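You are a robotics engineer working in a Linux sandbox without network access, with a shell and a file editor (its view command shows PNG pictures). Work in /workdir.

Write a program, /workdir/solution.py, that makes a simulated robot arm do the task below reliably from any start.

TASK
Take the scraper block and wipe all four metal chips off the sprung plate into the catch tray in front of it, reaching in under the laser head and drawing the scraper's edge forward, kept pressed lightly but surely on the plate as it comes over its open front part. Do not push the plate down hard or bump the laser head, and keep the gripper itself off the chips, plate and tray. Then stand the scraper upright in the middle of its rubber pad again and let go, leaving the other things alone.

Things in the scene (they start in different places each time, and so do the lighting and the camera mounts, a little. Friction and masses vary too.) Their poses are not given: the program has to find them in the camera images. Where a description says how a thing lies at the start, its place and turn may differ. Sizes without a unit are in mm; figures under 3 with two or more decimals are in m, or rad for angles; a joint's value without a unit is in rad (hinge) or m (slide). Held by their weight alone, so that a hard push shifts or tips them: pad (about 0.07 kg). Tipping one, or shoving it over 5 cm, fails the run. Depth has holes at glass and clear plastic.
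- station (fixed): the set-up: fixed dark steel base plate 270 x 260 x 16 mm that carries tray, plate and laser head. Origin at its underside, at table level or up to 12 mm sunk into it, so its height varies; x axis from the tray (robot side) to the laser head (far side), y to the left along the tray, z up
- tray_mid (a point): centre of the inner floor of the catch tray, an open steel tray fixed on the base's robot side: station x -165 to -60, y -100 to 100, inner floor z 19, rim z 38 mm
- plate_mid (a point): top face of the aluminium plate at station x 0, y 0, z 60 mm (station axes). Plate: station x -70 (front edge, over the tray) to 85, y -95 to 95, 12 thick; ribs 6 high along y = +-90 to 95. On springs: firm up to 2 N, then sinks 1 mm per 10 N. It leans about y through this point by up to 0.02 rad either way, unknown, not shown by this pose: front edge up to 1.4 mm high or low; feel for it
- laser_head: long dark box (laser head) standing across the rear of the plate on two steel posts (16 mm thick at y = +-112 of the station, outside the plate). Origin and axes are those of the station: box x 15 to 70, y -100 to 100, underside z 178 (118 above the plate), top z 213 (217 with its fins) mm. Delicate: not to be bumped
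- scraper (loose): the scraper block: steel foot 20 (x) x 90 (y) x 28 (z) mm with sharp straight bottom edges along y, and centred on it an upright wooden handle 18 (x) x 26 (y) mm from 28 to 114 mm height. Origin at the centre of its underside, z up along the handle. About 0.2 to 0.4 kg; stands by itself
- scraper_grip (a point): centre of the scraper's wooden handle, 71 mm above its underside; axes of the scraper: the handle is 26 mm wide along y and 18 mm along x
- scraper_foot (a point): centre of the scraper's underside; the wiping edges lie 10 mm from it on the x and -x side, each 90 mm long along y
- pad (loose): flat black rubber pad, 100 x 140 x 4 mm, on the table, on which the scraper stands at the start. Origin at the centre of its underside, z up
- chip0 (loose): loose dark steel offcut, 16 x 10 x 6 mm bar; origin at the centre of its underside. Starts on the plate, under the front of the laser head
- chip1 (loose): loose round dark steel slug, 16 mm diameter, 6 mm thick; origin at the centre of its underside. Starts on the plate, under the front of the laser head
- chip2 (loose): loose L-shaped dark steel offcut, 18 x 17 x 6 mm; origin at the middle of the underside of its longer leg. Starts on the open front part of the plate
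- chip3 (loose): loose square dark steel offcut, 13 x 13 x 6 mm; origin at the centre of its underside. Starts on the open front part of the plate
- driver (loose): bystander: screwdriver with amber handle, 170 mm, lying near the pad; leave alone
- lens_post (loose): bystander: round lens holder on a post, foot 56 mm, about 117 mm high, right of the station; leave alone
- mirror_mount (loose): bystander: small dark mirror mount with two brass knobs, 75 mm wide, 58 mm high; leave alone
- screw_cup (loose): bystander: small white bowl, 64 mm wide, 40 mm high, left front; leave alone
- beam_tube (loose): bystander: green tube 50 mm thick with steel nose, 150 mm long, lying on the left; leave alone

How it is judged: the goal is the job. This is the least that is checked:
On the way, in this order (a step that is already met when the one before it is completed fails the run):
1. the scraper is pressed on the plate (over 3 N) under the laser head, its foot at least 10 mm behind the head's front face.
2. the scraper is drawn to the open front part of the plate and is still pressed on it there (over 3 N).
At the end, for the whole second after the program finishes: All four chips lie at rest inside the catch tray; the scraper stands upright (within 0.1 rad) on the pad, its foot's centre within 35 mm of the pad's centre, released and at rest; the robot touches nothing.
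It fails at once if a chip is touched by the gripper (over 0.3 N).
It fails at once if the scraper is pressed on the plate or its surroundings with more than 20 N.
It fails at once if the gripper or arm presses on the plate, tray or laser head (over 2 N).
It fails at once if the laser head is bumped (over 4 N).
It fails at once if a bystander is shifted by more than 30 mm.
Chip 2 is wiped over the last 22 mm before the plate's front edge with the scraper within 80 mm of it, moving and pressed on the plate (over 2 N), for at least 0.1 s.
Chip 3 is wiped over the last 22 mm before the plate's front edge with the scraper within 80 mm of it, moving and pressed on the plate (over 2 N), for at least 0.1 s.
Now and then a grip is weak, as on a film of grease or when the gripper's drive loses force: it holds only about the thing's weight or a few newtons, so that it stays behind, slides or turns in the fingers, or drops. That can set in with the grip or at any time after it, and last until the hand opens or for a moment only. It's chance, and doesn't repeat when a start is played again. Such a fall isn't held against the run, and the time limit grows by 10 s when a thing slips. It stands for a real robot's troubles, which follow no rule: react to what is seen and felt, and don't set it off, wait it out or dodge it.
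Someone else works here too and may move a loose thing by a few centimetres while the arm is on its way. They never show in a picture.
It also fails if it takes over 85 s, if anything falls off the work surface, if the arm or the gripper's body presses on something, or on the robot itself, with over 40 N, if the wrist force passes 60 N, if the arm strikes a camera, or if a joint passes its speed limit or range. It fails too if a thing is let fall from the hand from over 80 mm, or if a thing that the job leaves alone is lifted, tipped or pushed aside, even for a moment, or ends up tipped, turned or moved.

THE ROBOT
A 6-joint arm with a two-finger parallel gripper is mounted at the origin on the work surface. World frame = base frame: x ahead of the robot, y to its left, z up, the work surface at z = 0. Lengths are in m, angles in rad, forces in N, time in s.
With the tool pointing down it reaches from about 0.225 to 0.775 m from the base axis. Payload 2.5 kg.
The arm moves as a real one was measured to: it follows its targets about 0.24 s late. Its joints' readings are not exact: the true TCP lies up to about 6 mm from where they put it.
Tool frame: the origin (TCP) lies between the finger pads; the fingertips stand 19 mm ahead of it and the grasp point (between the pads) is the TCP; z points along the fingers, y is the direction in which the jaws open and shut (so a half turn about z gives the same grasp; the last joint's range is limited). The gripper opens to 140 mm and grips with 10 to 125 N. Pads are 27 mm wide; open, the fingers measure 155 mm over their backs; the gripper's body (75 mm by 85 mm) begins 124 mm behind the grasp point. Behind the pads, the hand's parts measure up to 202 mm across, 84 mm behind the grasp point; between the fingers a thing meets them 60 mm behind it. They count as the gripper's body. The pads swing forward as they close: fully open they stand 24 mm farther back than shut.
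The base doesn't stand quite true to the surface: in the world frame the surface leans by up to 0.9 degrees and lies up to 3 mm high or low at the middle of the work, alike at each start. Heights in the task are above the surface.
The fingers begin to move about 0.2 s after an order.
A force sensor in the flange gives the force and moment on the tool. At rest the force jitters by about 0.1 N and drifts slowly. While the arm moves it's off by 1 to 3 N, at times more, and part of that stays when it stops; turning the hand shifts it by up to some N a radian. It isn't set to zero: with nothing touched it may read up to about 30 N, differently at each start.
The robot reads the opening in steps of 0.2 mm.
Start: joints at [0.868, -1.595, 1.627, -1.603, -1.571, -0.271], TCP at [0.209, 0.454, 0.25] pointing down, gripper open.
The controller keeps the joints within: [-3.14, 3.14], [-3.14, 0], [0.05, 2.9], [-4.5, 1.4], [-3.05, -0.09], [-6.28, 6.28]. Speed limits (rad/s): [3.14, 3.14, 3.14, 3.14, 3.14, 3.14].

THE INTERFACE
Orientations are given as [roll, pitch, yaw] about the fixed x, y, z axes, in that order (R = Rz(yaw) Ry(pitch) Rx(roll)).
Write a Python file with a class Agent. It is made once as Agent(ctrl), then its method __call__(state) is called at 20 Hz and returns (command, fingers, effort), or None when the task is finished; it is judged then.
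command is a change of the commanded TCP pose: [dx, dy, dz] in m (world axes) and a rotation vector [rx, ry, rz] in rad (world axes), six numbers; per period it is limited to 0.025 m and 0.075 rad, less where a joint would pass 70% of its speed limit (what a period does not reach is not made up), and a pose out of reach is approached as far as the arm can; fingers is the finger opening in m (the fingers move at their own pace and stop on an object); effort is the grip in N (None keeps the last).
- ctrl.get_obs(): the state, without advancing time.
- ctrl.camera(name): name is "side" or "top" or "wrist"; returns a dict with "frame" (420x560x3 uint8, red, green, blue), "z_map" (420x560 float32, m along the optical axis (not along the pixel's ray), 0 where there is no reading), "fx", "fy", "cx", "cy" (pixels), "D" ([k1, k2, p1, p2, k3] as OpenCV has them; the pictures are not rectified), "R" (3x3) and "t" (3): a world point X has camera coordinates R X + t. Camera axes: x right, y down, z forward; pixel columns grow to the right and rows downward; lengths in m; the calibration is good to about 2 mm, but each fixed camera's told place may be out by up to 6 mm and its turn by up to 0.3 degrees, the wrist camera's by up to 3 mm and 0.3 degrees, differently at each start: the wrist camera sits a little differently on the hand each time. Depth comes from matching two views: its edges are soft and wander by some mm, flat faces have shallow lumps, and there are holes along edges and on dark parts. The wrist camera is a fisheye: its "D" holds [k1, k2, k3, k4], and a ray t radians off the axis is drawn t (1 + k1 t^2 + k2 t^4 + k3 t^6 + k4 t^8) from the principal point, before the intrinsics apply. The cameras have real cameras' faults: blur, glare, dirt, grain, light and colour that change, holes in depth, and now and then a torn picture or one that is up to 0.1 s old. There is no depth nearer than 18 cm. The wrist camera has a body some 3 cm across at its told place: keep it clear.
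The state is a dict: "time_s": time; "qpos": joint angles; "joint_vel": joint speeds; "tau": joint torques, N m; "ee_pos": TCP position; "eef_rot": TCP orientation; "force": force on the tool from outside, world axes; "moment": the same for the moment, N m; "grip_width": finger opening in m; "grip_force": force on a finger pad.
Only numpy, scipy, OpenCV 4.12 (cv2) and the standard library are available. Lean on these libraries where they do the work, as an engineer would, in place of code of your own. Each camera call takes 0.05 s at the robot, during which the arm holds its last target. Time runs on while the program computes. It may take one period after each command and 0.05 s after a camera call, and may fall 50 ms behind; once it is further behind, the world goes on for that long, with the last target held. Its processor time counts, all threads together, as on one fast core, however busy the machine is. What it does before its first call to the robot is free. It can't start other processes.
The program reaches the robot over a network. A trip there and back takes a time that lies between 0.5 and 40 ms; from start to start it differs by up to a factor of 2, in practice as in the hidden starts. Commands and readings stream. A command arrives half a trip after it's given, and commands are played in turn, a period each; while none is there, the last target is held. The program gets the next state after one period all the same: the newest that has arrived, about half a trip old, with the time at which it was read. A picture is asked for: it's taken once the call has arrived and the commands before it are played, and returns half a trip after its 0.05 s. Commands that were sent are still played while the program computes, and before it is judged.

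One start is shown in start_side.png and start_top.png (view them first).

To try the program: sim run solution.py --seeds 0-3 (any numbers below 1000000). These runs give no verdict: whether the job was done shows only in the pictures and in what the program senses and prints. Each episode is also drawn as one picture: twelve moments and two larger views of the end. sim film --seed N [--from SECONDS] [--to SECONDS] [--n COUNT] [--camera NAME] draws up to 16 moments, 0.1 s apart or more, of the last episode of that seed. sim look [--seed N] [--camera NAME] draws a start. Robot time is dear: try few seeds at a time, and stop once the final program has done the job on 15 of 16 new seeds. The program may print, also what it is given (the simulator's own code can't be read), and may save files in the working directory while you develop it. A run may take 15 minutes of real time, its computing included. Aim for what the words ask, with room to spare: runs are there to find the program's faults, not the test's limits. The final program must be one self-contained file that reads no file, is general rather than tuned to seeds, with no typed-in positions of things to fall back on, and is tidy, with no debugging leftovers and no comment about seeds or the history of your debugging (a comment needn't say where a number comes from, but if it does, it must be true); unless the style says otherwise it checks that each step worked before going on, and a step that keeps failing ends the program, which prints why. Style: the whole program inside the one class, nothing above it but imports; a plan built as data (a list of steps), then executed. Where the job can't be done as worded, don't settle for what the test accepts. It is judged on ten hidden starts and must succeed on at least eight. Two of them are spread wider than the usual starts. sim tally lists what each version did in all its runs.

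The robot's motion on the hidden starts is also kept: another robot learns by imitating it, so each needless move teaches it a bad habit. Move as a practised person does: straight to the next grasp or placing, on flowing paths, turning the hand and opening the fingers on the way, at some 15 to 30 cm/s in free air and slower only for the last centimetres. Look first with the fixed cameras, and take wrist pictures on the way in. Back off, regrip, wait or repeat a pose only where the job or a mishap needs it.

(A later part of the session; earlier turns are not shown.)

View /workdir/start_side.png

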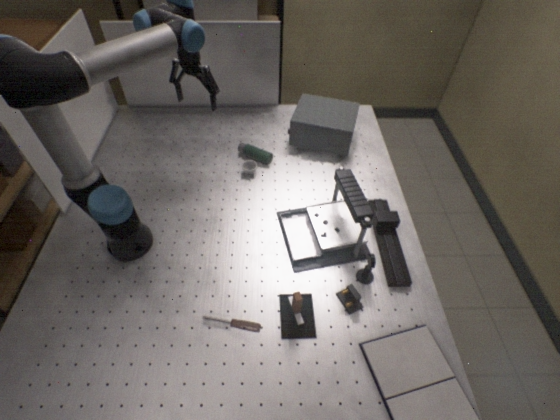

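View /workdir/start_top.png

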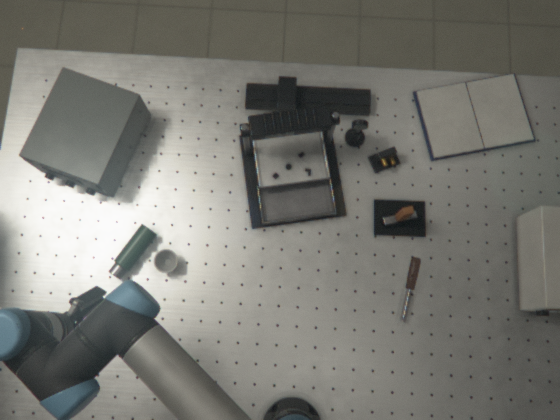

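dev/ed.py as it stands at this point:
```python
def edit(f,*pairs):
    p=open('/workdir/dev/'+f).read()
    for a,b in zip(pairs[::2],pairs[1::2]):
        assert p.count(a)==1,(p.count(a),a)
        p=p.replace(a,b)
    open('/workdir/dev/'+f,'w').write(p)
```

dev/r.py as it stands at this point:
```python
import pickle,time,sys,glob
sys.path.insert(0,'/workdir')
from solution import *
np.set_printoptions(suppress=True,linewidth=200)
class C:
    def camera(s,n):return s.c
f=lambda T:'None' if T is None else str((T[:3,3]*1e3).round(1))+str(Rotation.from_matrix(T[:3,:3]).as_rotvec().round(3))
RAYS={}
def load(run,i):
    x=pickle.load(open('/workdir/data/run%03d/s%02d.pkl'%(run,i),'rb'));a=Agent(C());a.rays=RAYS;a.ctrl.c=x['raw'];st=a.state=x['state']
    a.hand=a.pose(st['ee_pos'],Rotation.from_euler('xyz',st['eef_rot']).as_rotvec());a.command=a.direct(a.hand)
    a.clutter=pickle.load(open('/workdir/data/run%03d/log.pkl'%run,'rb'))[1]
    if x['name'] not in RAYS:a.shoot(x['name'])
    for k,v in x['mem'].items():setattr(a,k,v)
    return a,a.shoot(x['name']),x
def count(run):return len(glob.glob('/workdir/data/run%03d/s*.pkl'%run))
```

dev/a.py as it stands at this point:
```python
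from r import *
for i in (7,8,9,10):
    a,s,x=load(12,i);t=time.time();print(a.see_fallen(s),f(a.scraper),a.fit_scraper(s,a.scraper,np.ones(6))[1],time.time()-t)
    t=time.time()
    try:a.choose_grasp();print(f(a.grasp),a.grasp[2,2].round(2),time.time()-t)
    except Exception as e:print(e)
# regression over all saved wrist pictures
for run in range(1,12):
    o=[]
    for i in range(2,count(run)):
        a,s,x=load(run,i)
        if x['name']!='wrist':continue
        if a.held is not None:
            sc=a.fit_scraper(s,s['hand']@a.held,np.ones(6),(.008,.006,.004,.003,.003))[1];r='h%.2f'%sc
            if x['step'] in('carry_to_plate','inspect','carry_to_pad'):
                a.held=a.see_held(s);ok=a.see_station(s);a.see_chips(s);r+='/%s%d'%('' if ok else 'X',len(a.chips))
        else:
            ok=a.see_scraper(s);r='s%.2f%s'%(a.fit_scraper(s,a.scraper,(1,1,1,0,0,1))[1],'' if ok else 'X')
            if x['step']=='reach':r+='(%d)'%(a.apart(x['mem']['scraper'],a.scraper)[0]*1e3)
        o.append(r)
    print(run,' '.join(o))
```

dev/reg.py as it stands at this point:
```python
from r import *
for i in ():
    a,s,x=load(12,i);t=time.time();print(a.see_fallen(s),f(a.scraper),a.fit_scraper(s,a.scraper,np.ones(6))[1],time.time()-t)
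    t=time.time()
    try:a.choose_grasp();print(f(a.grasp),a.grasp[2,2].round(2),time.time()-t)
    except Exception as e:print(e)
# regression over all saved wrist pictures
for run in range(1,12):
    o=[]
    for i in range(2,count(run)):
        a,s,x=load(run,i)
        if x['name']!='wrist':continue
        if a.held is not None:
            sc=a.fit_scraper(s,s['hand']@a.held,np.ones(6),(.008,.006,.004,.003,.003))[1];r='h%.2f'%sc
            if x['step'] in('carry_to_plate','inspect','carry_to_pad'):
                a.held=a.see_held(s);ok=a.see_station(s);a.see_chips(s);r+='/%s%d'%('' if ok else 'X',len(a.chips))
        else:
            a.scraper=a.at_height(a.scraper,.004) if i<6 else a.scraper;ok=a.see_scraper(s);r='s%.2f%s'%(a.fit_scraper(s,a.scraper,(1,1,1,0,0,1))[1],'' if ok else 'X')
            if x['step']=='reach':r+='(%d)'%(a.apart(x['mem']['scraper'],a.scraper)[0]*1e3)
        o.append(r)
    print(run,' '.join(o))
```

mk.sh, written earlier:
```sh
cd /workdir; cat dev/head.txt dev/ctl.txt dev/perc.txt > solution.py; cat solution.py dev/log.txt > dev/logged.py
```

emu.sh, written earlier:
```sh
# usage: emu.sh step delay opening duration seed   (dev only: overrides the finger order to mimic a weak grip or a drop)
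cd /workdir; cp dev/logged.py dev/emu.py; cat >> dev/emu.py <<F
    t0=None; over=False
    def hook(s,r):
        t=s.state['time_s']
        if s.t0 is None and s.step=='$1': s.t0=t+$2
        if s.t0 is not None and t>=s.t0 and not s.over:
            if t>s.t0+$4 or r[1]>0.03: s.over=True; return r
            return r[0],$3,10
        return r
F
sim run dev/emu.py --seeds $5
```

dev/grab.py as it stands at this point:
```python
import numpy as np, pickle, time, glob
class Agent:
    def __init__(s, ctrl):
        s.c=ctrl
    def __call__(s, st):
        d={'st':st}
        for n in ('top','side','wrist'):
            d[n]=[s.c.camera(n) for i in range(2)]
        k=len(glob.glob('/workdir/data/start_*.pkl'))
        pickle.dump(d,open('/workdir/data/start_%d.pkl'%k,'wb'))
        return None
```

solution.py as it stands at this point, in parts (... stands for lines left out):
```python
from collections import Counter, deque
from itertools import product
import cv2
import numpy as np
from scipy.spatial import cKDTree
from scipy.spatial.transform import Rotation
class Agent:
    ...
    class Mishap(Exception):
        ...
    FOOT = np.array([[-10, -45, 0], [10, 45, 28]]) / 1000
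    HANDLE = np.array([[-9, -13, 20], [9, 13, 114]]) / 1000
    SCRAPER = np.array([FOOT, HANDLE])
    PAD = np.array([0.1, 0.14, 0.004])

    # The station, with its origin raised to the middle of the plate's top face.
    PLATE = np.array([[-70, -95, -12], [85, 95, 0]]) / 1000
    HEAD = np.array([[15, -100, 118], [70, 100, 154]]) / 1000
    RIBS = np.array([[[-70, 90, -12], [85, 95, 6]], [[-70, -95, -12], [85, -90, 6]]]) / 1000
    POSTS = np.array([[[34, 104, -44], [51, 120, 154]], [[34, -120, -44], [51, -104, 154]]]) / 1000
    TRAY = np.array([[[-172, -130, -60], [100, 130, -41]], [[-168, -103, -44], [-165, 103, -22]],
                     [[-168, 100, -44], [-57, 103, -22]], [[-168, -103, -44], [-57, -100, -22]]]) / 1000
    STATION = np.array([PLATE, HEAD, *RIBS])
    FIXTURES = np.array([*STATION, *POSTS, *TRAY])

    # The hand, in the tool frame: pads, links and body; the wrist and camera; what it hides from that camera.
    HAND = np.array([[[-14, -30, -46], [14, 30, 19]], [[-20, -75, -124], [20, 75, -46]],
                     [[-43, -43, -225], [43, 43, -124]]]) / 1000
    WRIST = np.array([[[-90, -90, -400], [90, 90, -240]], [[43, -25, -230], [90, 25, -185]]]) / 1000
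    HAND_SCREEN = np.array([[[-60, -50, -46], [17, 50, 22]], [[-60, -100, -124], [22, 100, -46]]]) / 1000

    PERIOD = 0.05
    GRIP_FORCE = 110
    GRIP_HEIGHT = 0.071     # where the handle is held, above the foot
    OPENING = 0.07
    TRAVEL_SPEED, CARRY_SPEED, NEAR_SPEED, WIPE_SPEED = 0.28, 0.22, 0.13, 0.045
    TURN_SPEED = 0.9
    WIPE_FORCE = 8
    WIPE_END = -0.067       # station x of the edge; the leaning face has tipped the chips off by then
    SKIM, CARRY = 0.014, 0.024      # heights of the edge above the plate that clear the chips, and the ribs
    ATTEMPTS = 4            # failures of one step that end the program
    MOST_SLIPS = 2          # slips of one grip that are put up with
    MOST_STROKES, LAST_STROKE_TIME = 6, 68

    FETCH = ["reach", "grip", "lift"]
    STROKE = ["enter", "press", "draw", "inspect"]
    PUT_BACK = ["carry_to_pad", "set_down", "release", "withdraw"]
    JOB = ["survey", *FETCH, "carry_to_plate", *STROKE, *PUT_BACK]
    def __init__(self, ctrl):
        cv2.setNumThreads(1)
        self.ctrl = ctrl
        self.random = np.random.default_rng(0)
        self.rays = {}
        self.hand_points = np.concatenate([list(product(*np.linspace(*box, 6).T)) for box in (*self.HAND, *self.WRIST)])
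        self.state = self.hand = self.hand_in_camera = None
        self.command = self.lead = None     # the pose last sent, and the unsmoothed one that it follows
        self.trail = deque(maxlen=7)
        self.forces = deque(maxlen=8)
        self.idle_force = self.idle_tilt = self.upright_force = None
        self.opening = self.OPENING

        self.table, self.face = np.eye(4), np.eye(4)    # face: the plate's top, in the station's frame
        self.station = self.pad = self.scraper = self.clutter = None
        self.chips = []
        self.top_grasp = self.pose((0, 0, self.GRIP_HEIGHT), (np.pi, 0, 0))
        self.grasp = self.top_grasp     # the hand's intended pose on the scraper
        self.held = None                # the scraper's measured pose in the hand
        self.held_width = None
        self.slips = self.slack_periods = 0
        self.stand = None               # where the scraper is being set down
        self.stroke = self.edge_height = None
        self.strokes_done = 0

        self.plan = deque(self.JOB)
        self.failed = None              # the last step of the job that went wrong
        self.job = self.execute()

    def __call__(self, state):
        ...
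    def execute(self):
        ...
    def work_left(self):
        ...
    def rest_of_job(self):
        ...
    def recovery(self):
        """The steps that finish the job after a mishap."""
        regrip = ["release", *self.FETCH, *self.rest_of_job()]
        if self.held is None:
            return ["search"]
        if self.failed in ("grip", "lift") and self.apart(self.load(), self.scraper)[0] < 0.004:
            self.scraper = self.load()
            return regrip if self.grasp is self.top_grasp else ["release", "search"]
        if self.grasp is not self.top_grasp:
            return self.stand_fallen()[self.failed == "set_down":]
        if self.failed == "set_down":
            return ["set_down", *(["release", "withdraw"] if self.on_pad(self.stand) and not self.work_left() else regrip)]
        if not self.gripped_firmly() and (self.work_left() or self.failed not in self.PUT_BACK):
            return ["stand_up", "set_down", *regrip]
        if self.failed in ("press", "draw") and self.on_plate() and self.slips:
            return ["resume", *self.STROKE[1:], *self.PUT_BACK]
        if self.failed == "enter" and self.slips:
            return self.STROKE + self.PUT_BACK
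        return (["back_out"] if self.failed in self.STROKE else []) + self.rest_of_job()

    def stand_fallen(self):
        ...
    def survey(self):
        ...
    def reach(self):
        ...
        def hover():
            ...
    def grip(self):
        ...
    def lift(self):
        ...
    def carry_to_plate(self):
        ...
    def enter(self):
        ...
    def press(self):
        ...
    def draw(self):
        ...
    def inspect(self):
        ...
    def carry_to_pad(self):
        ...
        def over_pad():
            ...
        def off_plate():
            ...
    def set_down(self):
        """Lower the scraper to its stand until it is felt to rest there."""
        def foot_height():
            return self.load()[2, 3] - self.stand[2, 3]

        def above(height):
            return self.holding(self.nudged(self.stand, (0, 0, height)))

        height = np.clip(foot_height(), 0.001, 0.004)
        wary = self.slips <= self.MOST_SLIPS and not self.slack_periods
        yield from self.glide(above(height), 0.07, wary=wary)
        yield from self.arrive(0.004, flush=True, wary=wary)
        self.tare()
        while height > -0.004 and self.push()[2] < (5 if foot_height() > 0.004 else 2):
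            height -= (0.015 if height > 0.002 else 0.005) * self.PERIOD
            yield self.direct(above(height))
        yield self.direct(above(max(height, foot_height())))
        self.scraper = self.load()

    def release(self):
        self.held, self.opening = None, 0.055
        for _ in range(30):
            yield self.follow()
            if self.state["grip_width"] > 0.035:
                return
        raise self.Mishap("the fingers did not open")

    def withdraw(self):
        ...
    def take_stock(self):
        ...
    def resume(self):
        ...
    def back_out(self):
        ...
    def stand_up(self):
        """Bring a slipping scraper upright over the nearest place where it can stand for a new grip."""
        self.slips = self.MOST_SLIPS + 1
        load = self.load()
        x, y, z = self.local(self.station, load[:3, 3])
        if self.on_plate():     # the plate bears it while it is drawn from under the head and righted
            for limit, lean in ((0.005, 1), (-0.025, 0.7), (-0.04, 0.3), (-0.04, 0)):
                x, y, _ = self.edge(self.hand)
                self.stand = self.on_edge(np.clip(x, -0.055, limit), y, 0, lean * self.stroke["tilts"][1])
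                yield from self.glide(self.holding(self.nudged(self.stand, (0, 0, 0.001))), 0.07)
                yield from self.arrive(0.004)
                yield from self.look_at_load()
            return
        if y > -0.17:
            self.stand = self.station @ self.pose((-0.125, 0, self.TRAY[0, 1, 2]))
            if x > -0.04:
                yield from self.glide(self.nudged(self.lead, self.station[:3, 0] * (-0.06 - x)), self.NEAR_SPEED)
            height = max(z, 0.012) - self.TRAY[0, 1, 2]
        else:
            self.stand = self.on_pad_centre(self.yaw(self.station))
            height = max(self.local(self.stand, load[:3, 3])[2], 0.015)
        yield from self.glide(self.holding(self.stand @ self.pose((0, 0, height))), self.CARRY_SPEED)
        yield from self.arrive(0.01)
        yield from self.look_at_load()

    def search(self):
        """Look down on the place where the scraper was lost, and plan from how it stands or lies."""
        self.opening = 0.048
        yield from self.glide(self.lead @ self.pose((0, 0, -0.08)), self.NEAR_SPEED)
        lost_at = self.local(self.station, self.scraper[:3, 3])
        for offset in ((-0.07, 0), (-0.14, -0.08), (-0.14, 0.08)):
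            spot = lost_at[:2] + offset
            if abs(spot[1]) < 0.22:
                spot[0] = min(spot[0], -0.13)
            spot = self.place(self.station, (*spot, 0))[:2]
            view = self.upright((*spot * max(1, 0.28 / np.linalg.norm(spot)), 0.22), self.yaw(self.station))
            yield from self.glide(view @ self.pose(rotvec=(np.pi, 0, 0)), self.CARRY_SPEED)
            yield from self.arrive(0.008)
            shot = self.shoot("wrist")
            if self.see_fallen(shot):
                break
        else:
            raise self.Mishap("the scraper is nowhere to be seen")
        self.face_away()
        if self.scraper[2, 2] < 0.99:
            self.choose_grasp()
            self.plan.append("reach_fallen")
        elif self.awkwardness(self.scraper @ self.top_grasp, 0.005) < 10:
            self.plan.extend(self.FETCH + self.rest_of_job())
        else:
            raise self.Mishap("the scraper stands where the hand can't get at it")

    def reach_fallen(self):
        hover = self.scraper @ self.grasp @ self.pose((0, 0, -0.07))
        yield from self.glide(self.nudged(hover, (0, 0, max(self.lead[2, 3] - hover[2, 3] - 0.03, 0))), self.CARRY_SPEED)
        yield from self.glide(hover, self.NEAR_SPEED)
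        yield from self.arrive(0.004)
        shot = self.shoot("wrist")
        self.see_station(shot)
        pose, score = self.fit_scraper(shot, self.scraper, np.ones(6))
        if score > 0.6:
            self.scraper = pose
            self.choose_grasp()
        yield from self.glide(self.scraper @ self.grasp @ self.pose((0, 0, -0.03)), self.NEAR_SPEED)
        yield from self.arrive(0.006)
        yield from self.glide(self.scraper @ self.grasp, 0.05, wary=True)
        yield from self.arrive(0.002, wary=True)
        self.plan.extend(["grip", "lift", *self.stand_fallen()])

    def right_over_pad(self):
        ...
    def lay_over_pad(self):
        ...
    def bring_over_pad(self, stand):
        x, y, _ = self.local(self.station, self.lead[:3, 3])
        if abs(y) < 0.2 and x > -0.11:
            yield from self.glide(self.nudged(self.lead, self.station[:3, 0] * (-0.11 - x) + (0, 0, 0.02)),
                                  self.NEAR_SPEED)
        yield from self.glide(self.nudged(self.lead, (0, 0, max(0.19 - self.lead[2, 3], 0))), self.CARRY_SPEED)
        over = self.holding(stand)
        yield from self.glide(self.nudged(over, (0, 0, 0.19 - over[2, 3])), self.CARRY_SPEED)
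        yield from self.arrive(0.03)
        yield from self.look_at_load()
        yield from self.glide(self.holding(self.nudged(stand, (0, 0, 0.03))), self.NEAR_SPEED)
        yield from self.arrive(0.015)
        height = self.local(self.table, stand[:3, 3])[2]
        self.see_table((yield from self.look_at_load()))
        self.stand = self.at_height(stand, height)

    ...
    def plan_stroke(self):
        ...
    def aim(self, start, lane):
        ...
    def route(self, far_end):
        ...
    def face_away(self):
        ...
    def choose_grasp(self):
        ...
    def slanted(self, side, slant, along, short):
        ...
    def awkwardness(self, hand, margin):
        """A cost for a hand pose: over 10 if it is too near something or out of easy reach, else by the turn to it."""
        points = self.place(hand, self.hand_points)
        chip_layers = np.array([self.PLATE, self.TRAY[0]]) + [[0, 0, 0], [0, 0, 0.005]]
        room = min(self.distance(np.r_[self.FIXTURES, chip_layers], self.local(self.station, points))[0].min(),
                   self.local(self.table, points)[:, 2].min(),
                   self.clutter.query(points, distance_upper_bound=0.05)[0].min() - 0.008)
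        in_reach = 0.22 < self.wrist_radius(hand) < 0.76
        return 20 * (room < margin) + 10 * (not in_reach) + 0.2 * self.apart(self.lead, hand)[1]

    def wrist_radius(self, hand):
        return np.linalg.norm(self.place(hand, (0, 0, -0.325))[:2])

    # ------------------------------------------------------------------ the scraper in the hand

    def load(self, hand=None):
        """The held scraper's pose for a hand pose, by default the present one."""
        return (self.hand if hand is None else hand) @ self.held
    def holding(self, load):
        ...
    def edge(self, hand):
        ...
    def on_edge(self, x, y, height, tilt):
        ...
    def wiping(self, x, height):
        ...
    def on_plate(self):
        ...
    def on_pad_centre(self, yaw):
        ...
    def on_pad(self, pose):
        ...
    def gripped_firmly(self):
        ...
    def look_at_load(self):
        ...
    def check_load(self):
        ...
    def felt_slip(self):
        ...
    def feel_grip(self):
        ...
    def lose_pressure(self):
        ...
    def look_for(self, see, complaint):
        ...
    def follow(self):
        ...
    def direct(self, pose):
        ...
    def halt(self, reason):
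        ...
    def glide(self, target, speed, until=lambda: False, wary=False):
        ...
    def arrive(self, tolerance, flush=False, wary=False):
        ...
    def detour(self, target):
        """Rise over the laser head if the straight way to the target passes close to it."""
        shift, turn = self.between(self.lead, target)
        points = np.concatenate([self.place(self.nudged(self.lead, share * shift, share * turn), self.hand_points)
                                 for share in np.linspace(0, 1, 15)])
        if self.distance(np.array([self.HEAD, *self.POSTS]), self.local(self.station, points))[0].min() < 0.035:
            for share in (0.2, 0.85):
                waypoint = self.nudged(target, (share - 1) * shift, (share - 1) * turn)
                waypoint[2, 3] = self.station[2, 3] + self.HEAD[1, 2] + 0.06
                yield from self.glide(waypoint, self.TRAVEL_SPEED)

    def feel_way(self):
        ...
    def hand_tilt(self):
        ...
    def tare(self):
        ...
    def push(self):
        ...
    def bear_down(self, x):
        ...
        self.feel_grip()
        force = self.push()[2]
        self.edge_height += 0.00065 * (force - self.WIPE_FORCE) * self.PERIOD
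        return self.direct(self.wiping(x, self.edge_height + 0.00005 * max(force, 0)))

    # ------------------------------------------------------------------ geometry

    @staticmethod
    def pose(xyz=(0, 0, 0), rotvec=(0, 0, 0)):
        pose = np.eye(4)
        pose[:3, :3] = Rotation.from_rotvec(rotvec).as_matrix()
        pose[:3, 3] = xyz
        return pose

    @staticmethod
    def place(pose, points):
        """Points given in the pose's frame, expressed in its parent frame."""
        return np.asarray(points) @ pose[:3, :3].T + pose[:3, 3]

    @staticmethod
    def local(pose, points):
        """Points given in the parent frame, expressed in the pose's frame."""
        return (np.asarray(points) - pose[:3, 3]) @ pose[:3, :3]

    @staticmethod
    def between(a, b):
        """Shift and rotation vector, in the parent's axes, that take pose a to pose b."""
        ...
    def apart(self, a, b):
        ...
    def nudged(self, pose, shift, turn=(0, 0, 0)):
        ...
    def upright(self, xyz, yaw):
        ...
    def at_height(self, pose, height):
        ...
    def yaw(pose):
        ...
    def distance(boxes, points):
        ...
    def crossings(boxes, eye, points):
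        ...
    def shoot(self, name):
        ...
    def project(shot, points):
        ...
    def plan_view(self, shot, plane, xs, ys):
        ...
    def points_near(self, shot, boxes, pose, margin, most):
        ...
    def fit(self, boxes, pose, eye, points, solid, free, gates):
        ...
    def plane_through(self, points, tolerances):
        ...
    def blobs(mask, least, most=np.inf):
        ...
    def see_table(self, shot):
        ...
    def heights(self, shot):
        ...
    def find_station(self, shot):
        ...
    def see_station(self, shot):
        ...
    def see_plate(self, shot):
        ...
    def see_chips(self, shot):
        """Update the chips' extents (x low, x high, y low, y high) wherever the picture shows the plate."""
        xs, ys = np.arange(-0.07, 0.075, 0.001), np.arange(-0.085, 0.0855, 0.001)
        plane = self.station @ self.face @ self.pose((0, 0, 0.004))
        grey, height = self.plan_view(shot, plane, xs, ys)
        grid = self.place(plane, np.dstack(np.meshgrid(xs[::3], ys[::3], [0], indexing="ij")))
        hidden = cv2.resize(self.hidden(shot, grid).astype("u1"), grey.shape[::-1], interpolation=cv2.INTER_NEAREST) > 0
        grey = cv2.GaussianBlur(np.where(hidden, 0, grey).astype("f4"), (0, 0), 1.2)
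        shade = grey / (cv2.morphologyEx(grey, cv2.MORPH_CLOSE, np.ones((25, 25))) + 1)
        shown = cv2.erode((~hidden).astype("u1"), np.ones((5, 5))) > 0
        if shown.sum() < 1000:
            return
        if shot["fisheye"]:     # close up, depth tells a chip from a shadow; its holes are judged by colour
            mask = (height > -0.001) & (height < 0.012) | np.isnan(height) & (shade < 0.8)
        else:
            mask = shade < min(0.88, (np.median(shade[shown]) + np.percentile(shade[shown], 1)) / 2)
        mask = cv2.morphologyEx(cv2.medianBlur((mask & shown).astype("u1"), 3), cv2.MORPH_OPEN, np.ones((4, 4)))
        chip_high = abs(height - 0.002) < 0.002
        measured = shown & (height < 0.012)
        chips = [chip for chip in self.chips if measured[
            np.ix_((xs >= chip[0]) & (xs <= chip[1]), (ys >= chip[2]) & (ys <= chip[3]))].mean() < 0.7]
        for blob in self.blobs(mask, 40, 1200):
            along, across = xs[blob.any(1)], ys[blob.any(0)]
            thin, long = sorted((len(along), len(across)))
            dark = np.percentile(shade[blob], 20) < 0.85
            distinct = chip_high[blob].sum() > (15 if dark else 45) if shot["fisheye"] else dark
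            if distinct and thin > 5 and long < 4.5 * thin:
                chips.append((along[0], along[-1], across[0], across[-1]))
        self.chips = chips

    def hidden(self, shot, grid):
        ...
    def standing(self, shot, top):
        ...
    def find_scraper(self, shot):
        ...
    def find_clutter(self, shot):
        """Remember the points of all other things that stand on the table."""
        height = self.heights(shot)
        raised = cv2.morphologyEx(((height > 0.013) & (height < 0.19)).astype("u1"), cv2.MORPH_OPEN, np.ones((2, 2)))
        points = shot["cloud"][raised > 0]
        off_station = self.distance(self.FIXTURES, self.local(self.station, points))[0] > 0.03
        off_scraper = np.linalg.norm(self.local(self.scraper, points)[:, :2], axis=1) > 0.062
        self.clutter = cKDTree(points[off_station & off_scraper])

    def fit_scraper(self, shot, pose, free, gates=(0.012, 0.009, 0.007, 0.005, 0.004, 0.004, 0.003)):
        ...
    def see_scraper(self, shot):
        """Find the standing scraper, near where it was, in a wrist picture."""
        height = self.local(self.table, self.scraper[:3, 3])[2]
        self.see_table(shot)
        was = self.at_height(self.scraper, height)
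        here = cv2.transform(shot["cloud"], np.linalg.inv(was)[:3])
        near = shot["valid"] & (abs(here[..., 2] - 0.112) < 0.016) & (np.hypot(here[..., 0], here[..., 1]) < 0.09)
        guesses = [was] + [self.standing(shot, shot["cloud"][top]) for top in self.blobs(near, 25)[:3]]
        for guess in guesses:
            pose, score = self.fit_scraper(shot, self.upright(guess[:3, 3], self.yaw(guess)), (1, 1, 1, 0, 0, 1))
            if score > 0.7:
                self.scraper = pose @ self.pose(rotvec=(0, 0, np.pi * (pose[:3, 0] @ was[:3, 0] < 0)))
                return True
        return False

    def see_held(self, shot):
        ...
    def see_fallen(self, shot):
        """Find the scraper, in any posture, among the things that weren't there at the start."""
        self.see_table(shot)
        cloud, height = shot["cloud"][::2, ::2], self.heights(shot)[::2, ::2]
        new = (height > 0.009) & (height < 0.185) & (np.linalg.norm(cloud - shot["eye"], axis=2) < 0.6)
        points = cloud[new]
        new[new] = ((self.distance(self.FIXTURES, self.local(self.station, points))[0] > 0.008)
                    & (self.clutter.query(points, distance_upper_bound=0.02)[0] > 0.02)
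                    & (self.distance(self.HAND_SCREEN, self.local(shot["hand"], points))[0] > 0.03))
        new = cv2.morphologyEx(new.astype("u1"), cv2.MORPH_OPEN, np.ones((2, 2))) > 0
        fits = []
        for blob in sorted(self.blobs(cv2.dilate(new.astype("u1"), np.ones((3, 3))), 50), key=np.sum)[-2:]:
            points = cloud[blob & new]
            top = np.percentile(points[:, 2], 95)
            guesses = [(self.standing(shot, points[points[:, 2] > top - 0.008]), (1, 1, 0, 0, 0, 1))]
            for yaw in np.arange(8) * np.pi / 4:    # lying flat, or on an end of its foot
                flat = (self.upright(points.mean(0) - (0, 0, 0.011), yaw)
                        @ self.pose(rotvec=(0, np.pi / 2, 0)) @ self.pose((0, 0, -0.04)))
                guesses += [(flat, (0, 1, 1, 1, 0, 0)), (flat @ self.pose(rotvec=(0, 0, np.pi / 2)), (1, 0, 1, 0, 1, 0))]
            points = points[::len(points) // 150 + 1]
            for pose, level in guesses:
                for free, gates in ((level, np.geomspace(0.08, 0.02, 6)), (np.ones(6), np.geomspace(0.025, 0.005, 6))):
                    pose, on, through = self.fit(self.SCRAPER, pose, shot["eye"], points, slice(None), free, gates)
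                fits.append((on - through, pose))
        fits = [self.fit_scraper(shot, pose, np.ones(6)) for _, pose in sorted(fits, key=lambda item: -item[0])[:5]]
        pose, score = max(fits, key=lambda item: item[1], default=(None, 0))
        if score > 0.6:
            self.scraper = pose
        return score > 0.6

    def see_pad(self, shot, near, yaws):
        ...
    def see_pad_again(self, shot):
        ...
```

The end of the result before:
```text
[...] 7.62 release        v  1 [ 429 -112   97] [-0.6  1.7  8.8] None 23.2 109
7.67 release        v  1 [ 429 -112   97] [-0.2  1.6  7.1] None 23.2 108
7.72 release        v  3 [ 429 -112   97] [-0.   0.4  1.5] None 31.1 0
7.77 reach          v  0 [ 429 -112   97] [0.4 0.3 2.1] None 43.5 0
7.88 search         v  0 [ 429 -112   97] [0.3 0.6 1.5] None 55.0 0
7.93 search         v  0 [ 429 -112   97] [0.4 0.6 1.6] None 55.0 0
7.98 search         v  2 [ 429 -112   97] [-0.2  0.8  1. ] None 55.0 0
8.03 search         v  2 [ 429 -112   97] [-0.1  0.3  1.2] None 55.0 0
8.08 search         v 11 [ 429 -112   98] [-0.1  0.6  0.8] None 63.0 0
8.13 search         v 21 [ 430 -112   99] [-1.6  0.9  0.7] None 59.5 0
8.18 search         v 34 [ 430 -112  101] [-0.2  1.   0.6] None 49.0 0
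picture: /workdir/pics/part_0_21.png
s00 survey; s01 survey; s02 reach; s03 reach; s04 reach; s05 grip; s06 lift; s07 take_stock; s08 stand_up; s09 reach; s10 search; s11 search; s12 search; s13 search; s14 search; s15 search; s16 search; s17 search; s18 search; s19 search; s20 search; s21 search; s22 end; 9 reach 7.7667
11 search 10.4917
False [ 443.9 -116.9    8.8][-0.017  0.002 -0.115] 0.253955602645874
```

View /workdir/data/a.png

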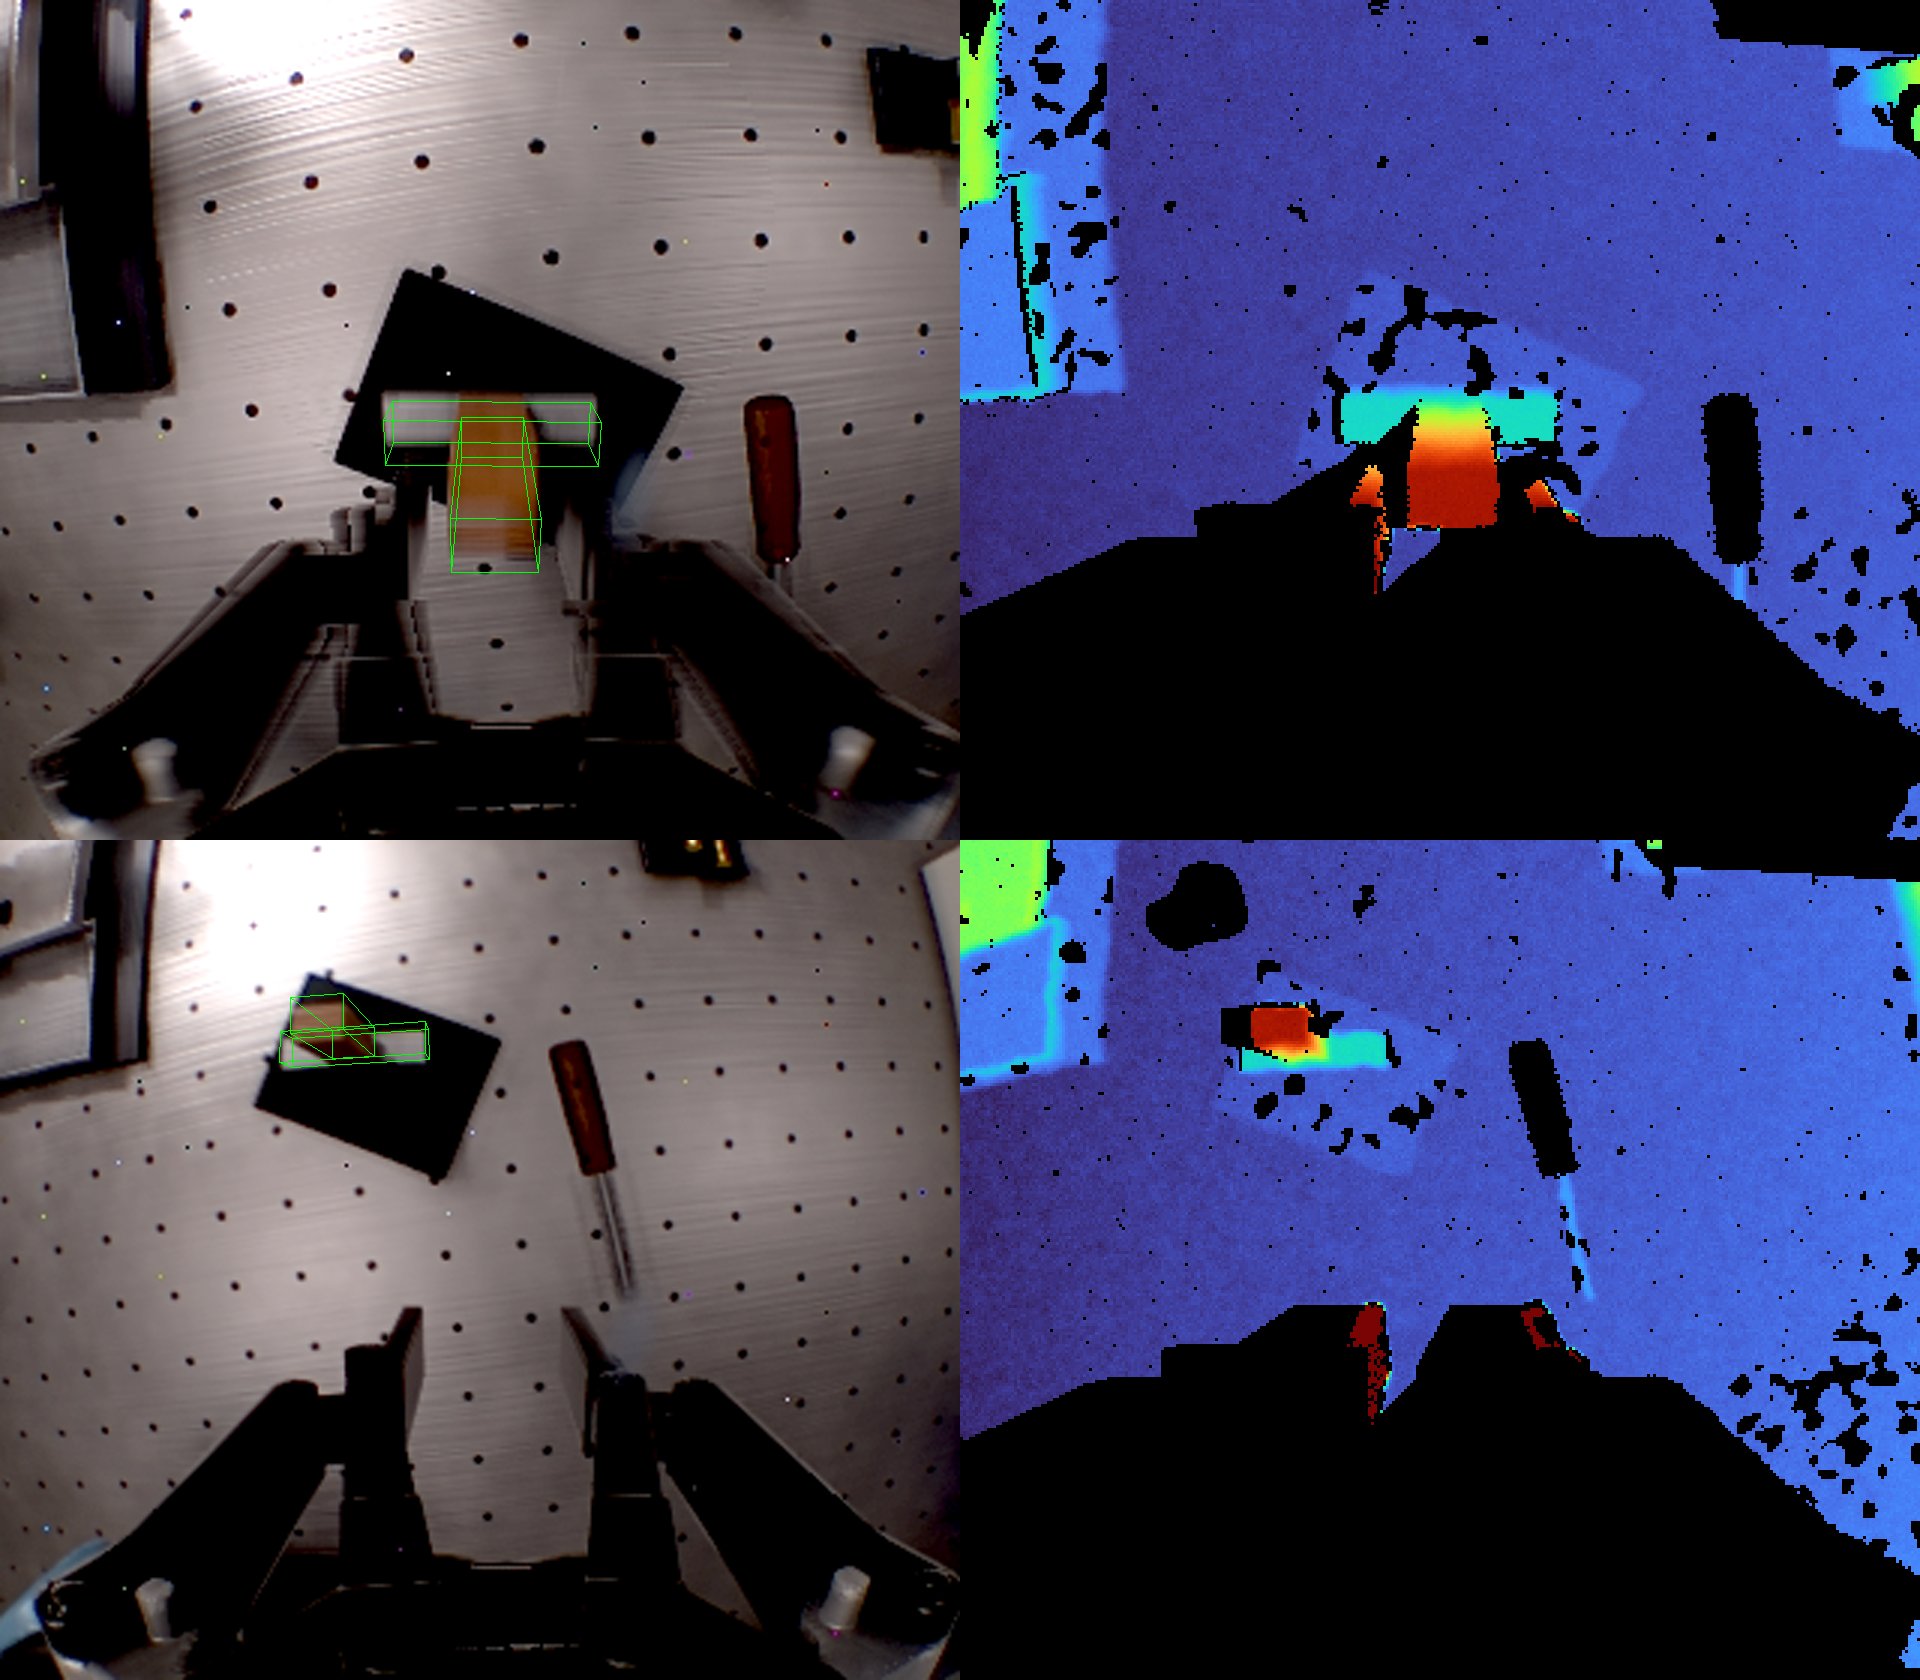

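```bash
cd /workdir; cat > dev/e5.py <<'E'
from ed import edit
edit('perc.txt',
'''        """Find the scraper, in any posture, among the things that weren't there at the start."""''',
'''        """Find the scraper, in any posture, among the new things around the place where it was lost."""''',
"(np.linalg.norm(cloud - shot[\"eye\"], axis=2) < 0.6)","(np.linalg.norm(cloud - self.scraper[:3, 3], axis=2) < 0.28)",
"""        for blob in sorted(self.blobs(cv2.dilate(new.astype("u1"), np.ones((3, 3))), 50), key=np.sum)[-2:]:
            points = cloud[blob & new]
""","""        things = [cloud[blob & new] for blob in self.blobs(cv2.dilate(new.astype("u1"), np.ones((3, 3))), 50)]
        for points in sorted(things, key=lambda thing: np.linalg.norm(thing.mean(0) - self.scraper[:3, 3]))[:2]:
""",
"""        fits = [self.fit_scraper(shot, pose, np.ones(6)) for _, pose in sorted(fits, key=lambda item: -item[0])[:5]]
""","""        fits = [self.fit_scraper(shot, pose, np.ones(6)) for _, pose in sorted(fits, key=lambda item: -item[0])[:6]]
""",
"fits.append((on - through, pose))","fits.append(((on - through) / len(points), pose))")
edit('ctl.txt',
"ATTEMPTS = 4 ","ATTEMPTS = 5 ",
"""            if self.state["grip_width"] > 0.035:
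                return
""","""            if self.state["grip_width"] > 0.035:
                self.forces.extend([self.forces[-1]] * self.forces.maxlen)
                return
""",
"""        if self.failed in ("press", "draw") and self.on_plate() and self.slips:
""","""        if (self.failed == "press" or self.failed == "draw" and self.slips) and self.on_plate():
""",
"""        if self.failed == "enter" and self.slips:""","""        if self.failed == "enter":""",
"""        height = np.clip(foot_height(), 0.001, 0.004)
        wary = self.slips <= self.MOST_SLIPS and not self.slack_periods
        yield from self.glide(above(height), 0.07, wary=wary)
        yield from self.arrive(0.004, flush=True, wary=wary)
""","""        height, firm = np.clip(foot_height(), 0.001, 0.004), self.gripped_firmly()
        yield from self.glide(above(height), 0.07 if firm else 0.04, wary=True)
        yield from self.arrive(0.004, flush=True, wary=True)
        if not firm:
            yield from self.look_at_load()
            height = np.clip(foot_height(), 0.001, height)
            yield from self.glide(above(height), 0.04)
            yield from self.arrive(0.002, flush=True)
""",
"""        if y > -0.17:
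            self.stand""","""        moved = self.local(self.scraper, load[:3, 3])
        if np.linalg.norm(moved[:2]) < 0.015 and load[2, 2] > 0.95:     # still over the place it was taken from
            self.stand = self.upright(self.place(self.scraper, moved * (1, 1, 0)), self.yaw(load))
            return
        if y > -0.17:
            self.stand""",
"""            if self.see_fallen(shot):""","""            if self.see_scraper(shot) or self.see_fallen(shot):""")
edit('perc.txt',"""        was = self.at_height(self.scraper, height)
""","""        was = self.at_height(self.upright(self.scraper[:3, 3], self.yaw(self.scraper)), height)
""",
"self.fit_scraper(shot, self.upright(guess[:3, 3], self.yaw(guess)), (1, 1, 1, 0, 0, 1))","self.fit_scraper(shot, guess, (1, 1, 1, 0, 0, 1))")
E
cd dev; python e5.py; cd ..; sh dev/mk.sh; cat > dev/a.py <<'E'
from r import *
for run,i in [(12,7),(12,9)]+[(13,k) for k in range(10,16)]:
    a,s,x=load(run,i);print(a.see_scraper(s),end=' ');a,s,x=load(run,i);t=time.time();print(a.see_fallen(s),f(a.scraper),a.fit_scraper(s,a.scraper,np.ones(6))[1],time.time()-t)
E
OMP_NUM_THREADS=1 OPENBLAS_NUM_THREADS=1 python dev/a.py; sh dev/emu.sh carry_to_plate 0.7 0.032 0.4 21
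```

```text
False True [525.4 -20.7  15.3][-0.059  1.569  0.032] 0.9238754325259516 0.25652432441711426
False True [524.1 -19.4  14.9][-0.049  1.575  0.023] 0.9278169014084507 0.18890619277954102
True False [ 443.9 -116.9    8.8][-0.017  0.002 -0.115] 0.9392712550607287 0.1698167324066162
True False [ 443.9 -116.9    8.8][-0.017  0.002 -0.115] 0.941398865784499 0.18038177490234375
True False [ 443.9 -116.9    8.8][-0.017  0.002 -0.115] 0.9411764705882353 0.11248278617858887
True False [ 443.9 -116.9    8.8][-0.017  0.002 -0.115] 0.9458333333333333 0.17455720901489258
True False [ 443.9 -116.9    8.8][-0.017  0.002 -0.115] 0.9521988527724665 0.16637253761291504
True False [ 443.9 -116.9    8.8][-0.017  0.002 -0.115] 0.933786078098472 0.11375236511230469
seed 21: stopped at 11.30 s: the arm or the gripper's body pressed on something with over 40 N (gripper body on laser_head_c1) (11.3 s, 0.33 s of it while the program computed)
  peaks (forces smoothed over 0.04 s; joint_speed as a share of its limit): {'wrist_N': 41.79, 'joint_speed': 0.35}
  printed:
    /workdir/data/run014
      4.0-4.5 grip held [-0.5  0.9 71.3] [-0.002 -0.004  0.003]
    6.4 s, carry_to_plate: the fingers have lost their force
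    6.5 s, take_stock: the scraper dropped
      6.5-6.5 take_stock ['search']
      6.5-9.0 search [-116. -194.  -39.] [ 1.   -0.05 -0.  ]
seed 21 drawn, picture: /workdir/pics/film_24_21.png
1 run
```

```bash
cd /workdir; sim film --seed 21 --from 8 --to 11.3 --n 8 --camera side; cat > dev/a.py <<'E'
from r import *
L,_=pickle.load(open('data/run014/log.pkl','rb'))
a,s,x=load(14,count(14)-1);print(x['step'],x['state']['time_s'])
a.see_fallen(s);a.face_away();a.choose_grasp();print(f(a.grasp),f(np.linalg.inv(a.station)@a.scraper@a.grasp))
for st,step,c,_,_ in L[-50::4]:
    H=a.pose(st['ee_pos'],Rotation.from_euler('xyz',st['eef_rot']).as_rotvec())
    print('%.2f'%st['time_s'],step,(a.local(a.station,H[:3,3])*1e3).round(),(a.station[:3,:3].T@H[:3,2]).round(2),(a.station[:3,:3].T@H[:3,0]).round(2),(a.distance(a.FIXTURES,a.local(a.station,a.place(H,a.hand_points)))[0].min()*1e3).round(),st['qpos'].round(2))
a,s,x=load(13,11);o=a.fit
def fit(*k):
    r=o(*k);print(len(k[3]),f(k[1]),f(r[0]),r[1:]);return r
a.fit=fit;a.see_fallen(s)
E
python dev/a.py | head -24
```

```text
picture: /workdir/pics/part_1_21.png
search 8.9833
[-18.8   0.   91.8][ 2.573 -0.     1.802] [ -24.5 -186.1  -19.7][ 3.065  0.12  -0.535]
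6.35 carry_to_plate [-124. -151.   91.] [ 0.14 -0.01 -0.99] [ 0.99 -0.01  0.14] 82.0 [-0.21 -1.59  1.94 -2.06 -1.57 -0.07]
6.55 search [-117. -114.   90.] [ 0.27 -0.01 -0.96] [ 0.96 -0.    0.27] 75.0 [-0.13 -1.62  2.03 -2.25 -1.58 -0.01]
6.75 search [-117. -114.   92.] [ 0.27 -0.   -0.96] [ 0.96 -0.    0.27] 77.0 [-0.14 -1.62  2.03 -2.24 -1.58 -0.01]
6.95 search [-120. -116.  104.] [ 0.26 -0.   -0.97] [ 0.97 -0.    0.26] 89.0 [-0.14 -1.64  2.01 -2.2  -1.57 -0.01]
7.15 search [-126. -116.  125.] [ 0.26 -0.   -0.97] [ 0.97 -0.    0.26] 111.0 [-0.14 -1.67  1.98 -2.14 -1.57 -0.01]
7.35 search [-134. -117.  148.] [ 0.25 -0.01 -0.97] [ 0.97 -0.    0.25] 130.0 [-0.14 -1.7   1.93 -2.06 -1.58 -0.01]
7.55 search [-146. -118.  161.] [ 0.18 -0.01 -0.98] [ 0.98 -0.    0.18] 144.0 [-0.14 -1.69  1.86 -1.92 -1.58 -0.01]
7.75 search [-161. -120.  165.] [ 0.07 -0.01 -1.  ] [ 1.   -0.    0.07] 160.0 [-0.14 -1.65  1.78 -1.77 -1.58 -0.02]
8.13 search [-170. -122.  166.] [ 0.01 -0.01 -1.  ] [ 1.   -0.    0.01] 165.0 [-0.14 -1.63  1.74 -1.68 -1.59 -0.02]
8.33 search [-177. -129.  166.] [ 0.   -0.01 -1.  ] [1. 0. 0.] 169.0 [-0.16 -1.64  1.75 -1.68 -1.59 -0.03]
8.53 search [-195. -150.  166.] [ 0.   -0.01 -1.  ] [1. 0. 0.] 170.0 [-0.21 -1.7   1.8  -1.67 -1.59 -0.08]
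8.73 search [-219. -178.  166.] [ 0.   -0.01 -1.  ] [ 1. -0.  0.] 179.0 [-0.28 -1.77  1.86 -1.66 -1.59 -0.16]
8.93 search [-234. -195.  166.] [ 0.01 -0.01 -1.  ] [ 1.   -0.    0.01] 187.0 [-0.33 -1.82  1.9  -1.65 -1.59 -0.21]
93 [ 368.9 -176.8  310.9][-0.019  0.006  0.   ] [ 359.3 -176.8  311. ][-0.019  0.006  0.009] (np.int64(0), np.int64(0))
93 [ 359.3 -176.8  311. ][-0.019  0.006  0.009] [ 359.3 -176.8  311. ][-0.019  0.005  0.009] (np.int64(0), np.int64(0))
93 [ 389.2 -123.8   70.7][-0.015  1.577 -0.015] [ 387.5 -115.9   70.5][ 0.007  1.576 -0.036] (np.int64(0), np.int64(8))
93 [ 387.5 -115.9   70.5][ 0.007  1.576 -0.036] [ 388.3 -115.    62.1][ 0.089  1.215 -0.005] (np.int64(3), np.int64(8))
93 [ 389.2 -123.8   70.7][1.2   1.222 1.193] [ 422.4 -132.4   70.6][0.759 1.749 1.712] (np.int64(10), np.int64(1))
93 [ 422.4 -132.4   70.6][0.759 1.749 1.712] [ 432.4 -131.8   80.1][0.465 2.184 1.805] (np.int64(39), np.int64(0))
93 [ 400.9 -152.1   71.1][-0.627  1.495  0.603] [ 384.7 -134.4   70.9][-0.243  1.567  0.215] (np.int64(1), np.int64(16))
93 [ 384.7 -134.4   70.9][-0.243  1.567  0.215] [ 381.9 -125.5   59.2][-0.047  1.213  0.198] (np.int64(3), np.int64(8))
93 [ 400.9 -152.1   71.1][0.727 1.778 1.741] [ 426.9 -140.1   70.8][0.522 1.943 1.904] (np.int64(15), np.int64(1))
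Exception ignored on flushing sys.stdout:
BrokenPipeError: [Errno 32] Broken pipe
```

```bash
cd /workdir; cat > dev/e6.py <<'E'
from ed import edit
edit('head.txt',"[[-20, -75, -124], [20, 75, -46]]","[[-20, -101, -124], [20, 101, -46]]",
"""    POSTS = np.array([[[34, 104, -44], [51, 120, 154]], [[34, -120, -44], [51, -104, 154]]]) / 1000""",
"""    POSTS = np.array([[[31, 101, -44], [54, 123, 160]], [[31, -123, -44], [54, -101, 160]]]) / 1000    # with clamps""")
edit('perc.txt',
"""        new = cv2.morphologyEx(new.astype("u1"), cv2.MORPH_OPEN, np.ones((2, 2))) > 0
""","""        new &= cv2.medianBlur(new.astype("u1"), 3) > 0
""",
"""        raised = cv2.morphologyEx(((height > 0.013) & (height < 0.19)).astype("u1"), cv2.MORPH_OPEN, np.ones((2, 2)))
        points = shot["cloud"][raised > 0]
""","""        raised = (height > 0.013) & (height < 0.19)
        points = shot["cloud"][raised & (cv2.medianBlur(raised.astype("u1"), 3) > 0)]
""",
"cv2.MORPH_OPEN, np.ones((4, 4)))","cv2.MORPH_OPEN, np.ones((3, 3)))",
"""    @staticmethod
    def distance(""",'''    @staticmethod
    def fill(boxes, spacing):
        """Points on a grid through each box."""
        return np.array([point for low, high in boxes for point in product(
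            *(np.linspace(a, b, int((b - a) / spacing) + 2) for a, b in zip(low, high)))])

    @staticmethod
    def distance(''')
edit('ctl.txt',
"""        self.hand_points = np.concatenate([list(product(*np.linspace(*box, 6).T)) for box in (*self.HAND, *self.WRIST)])
""","""        self.hand_points = np.r_[self.fill(self.HAND[:1], 0.015), self.fill([*self.HAND[1:], *self.WRIST], 0.1)]
        self.head_points = self.fill([self.HEAD, *self.POSTS], 0.02)
        self.rim_points = self.fill([*self.RIBS, *self.TRAY[1:]], 0.012)
""",
"""        points = self.place(hand, self.hand_points)
        chip_layers = np.array([self.PLATE, self.TRAY[0]]) + [[0, 0, 0], [0, 0, 0.005]]
        room = min(self.distance(np.r_[self.FIXTURES, chip_layers], self.local(self.station, points))[0].min(),
                   self.local(self.table, points)[:, 2].min(),
                   self.clutter.query(points, distance_upper_bound=0.05)[0].min() - 0.008)
        in_reach = 0.22 < self.wrist_radius(hand) < 0.76
        return 20 * (room < margin) + 10 * (not in_reach) + 0.2 * self.apart(self.lead, hand)[1]
""","""        points = self.place(hand, self.hand_points)
        chip_layers = np.array([self.PLATE, self.TRAY[0]]) + [[0, 0, 0], [0, 0, 0.005]]
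        clutter = self.clutter.data[self.clutter.query_ball_point(hand[:3, 3], 0.3)][::3]
        clear = (0.22 < self.wrist_radius(hand) < 0.76
                 and self.local(self.table, points)[:, 2].min() > margin
                 and self.distance(chip_layers, self.local(self.station, points))[0].min() > margin
                 and self.room(hand, self.place(self.station, self.rim_points)) > margin
                 and self.room(hand, clutter) > margin + 0.008
                 and all(self.room(hand @ self.pose((0, 0, -back)), self.place(self.station, self.head_points))
                         > margin + 0.01 for back in (0, 0.07)))
        return 10 * (not clear) + 0.2 * self.apart(self.lead, hand)[1]

    def room(self, hand, points):
        \"\"\"The least distance from the hand and wrist to some world points.\"\"\"
        return self.distance(np.r_[self.HAND, self.WRIST], self.local(hand, points))[0].min(initial=np.inf)
""",
"""        points = np.concatenate([self.place(self.nudged(self.lead, share * shift, share * turn), self.hand_points)
                                 for share in np.linspace(0, 1, 15)])
        if self.distance(np.array([self.HEAD, *self.POSTS]), self.local(self.station, points))[0].min() < 0.035:
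""","""        head = self.place(self.station, self.head_points)
        if any(self.room(self.nudged(self.lead, share * shift, share * turn), head) < 0.03
               for share in np.linspace(0, 1, 15)):
""",
"""        yield from self.glide(self.nudged(hover, (0, 0, max(self.lead[2, 3] - hover[2, 3] - 0.03, 0))), self.CARRY_SPEED)
""","""        raised = self.nudged(hover, (0, 0, max(self.lead[2, 3] - hover[2, 3] - 0.03, 0)))
        yield from self.detour(raised)
        yield from self.glide(raised, self.CARRY_SPEED)
""",
"""        yield from self.glide(self.nudged(over, (0, 0, 0.19 - over[2, 3])), self.CARRY_SPEED)
""","""        over[2, 3] = 0.19
        yield from self.detour(over)
        yield from self.glide(over, self.CARRY_SPEED)
""")
E
cd dev; python e6.py; cd ..; sh dev/mk.sh;  OMP_NUM_THREADS=1 OPENBLAS_NUM_THREADS=1 python dev/reg.py | sed 's/[hs]0\.9[0-9]//g'; cat > dev/a.py <<'E'
from r import *
for run,i in [(12,7),(14,count(14)-1)]+[(13,k) for k in range(10,13)]:
    a,s,x=load(run,i);t=time.time();print(a.see_fallen(s),f(a.scraper),time.time()-t)
    if run!=13:t=time.time();a.choose_grasp();print('  ',f(a.grasp),time.time()-t)
for k in range(8):
    d=pickle.load(open('data/start_%d.pkl'%k,'rb'));a=Agent(C());a.ctrl.camera=lambda n:d[n][0];a(d['st']);a(d['st'])
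    print(len(a.chips),len(a.route(a.scraper)),len(list(a.detour(a.scraper@a.pose((0,0,.1))@a.grasp))),a.awkwardness(a.scraper@a.grasp,.005).round(1))
E
OMP_NUM_THREADS=1 OPENBLAS_NUM_THREADS=1 python dev/a.py; sh dev/emu.sh carry_to_plate 0.7 0.032 0.4 21
```

```text
1 (9) (1) (0)   /4 /4  /2  /0 /0 /0 /0 
2 (8) (1) (0)   /4 /5  /1  /0 /0 /0 /0 
3 (17) (7) (0)   /5 /5  /2  /0 /0 /0 /0 
4 (15) (0) (0)   /4 /5 h0.87 /1  /0 /0 /0 /0 
5 (9) (2) (0)   /4 /6  /2  /0 /0 /0 /0 
6 (10) (1) (0)   /4 /4  /2  /0 /0 /0 /0 
7 (8) (1) (0)   /4 /4  /3  /0 /0 /0 /0 
8 (11) (2) (0)   /4 /4  /2  /0 /0 /0 /0 
9 (13) (1) (1)   /4 /4  /3  /0 /0 /0 /0 
10 (21) (20) (20) (20) (0)   h0.88/4 /5  /1  /0 /0 /0 /0 
11 (8) (1) (0)   /4 /4       (0) (0)   /3 /2  /0 /1  /2 /1  /0 /0 /0 
True [526.  -20.   15.2][-0.05   1.568  0.024] 0.14446783065795898
   [-16.   0.  85.][ 2.221 -0.     2.221] 0.037492990493774414
True [524.1 -19.   14.9][ 0.027  1.572 -0.052] 0.13982915878295898
   [-16.   0.  85.][ 2.221 -0.     2.221] 0.03931903839111328
True [ 440.7 -116.7    9.2][-0.019  0.001 -0.122] 0.13304758071899414
True [ 439.1 -115.6    8.7][-0.016  0.003 -0.135] 0.12536144256591797
True [ 440.8 -115.9   10.4][-0.022  0.012 -0.14 ] 0.13286209106445312
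4 1 0 0.3
4 1 0 0.3
4 1 0 0.1
4 1 0 0.1
4 1 0 0.2
4 1 0 0.2
4 1 0 0.3
4 1 0 0.2
seed 21: stopped at 22.91 s: the arm or the gripper's body pressed on something with over 40 N (22.91 s, 0.38 s of it while the program computed)
  peaks (forces smoothed over 0.04 s; joint_speed as a share of its limit): {'wrist_N': 15.79, 'joint_speed': 0.55}
  printed:
    /workdir/data/run015
      4.1-4.6 grip held [-0.4  0.6 71.4] [-0.002 -0.004 -0.   ]
    6.5 s, carry_to_plate: the fingers have lost their force
    6.5 s, take_stock: the scraper dropped
      6.5-6.5 take_stock ['search']
      6.5-7.8 search [-115. -194.  -38.] [1.   0.01 0.  ]
      7.8-11.9 reach_fallen [-113. -182.  -47.] [1. 0. 0.]
      11.9-12.4 grip held [-85.9   3.5  16.4] [-0.028 -1.582 -0.004]
    12.9 s, lift: the fingers have lost their force
    13.0 s, take_stock: the scraper dropped
      13.0-13.0 take_stock ['search']
      13.0-14.9 search [-113. -184.  -45.] [ 1.    0.01 -0.  ]
      14.9-18.9 reach_fallen [-112. -185.  -47.] [1.   0.03 0.  ]
      18.9-19.3 grip held [-85.8   0.8  16.9] [-2.223 -0.006  2.205]
seed 21 drawn, picture: /workdir/pics/film_25_21.png
1 run
```

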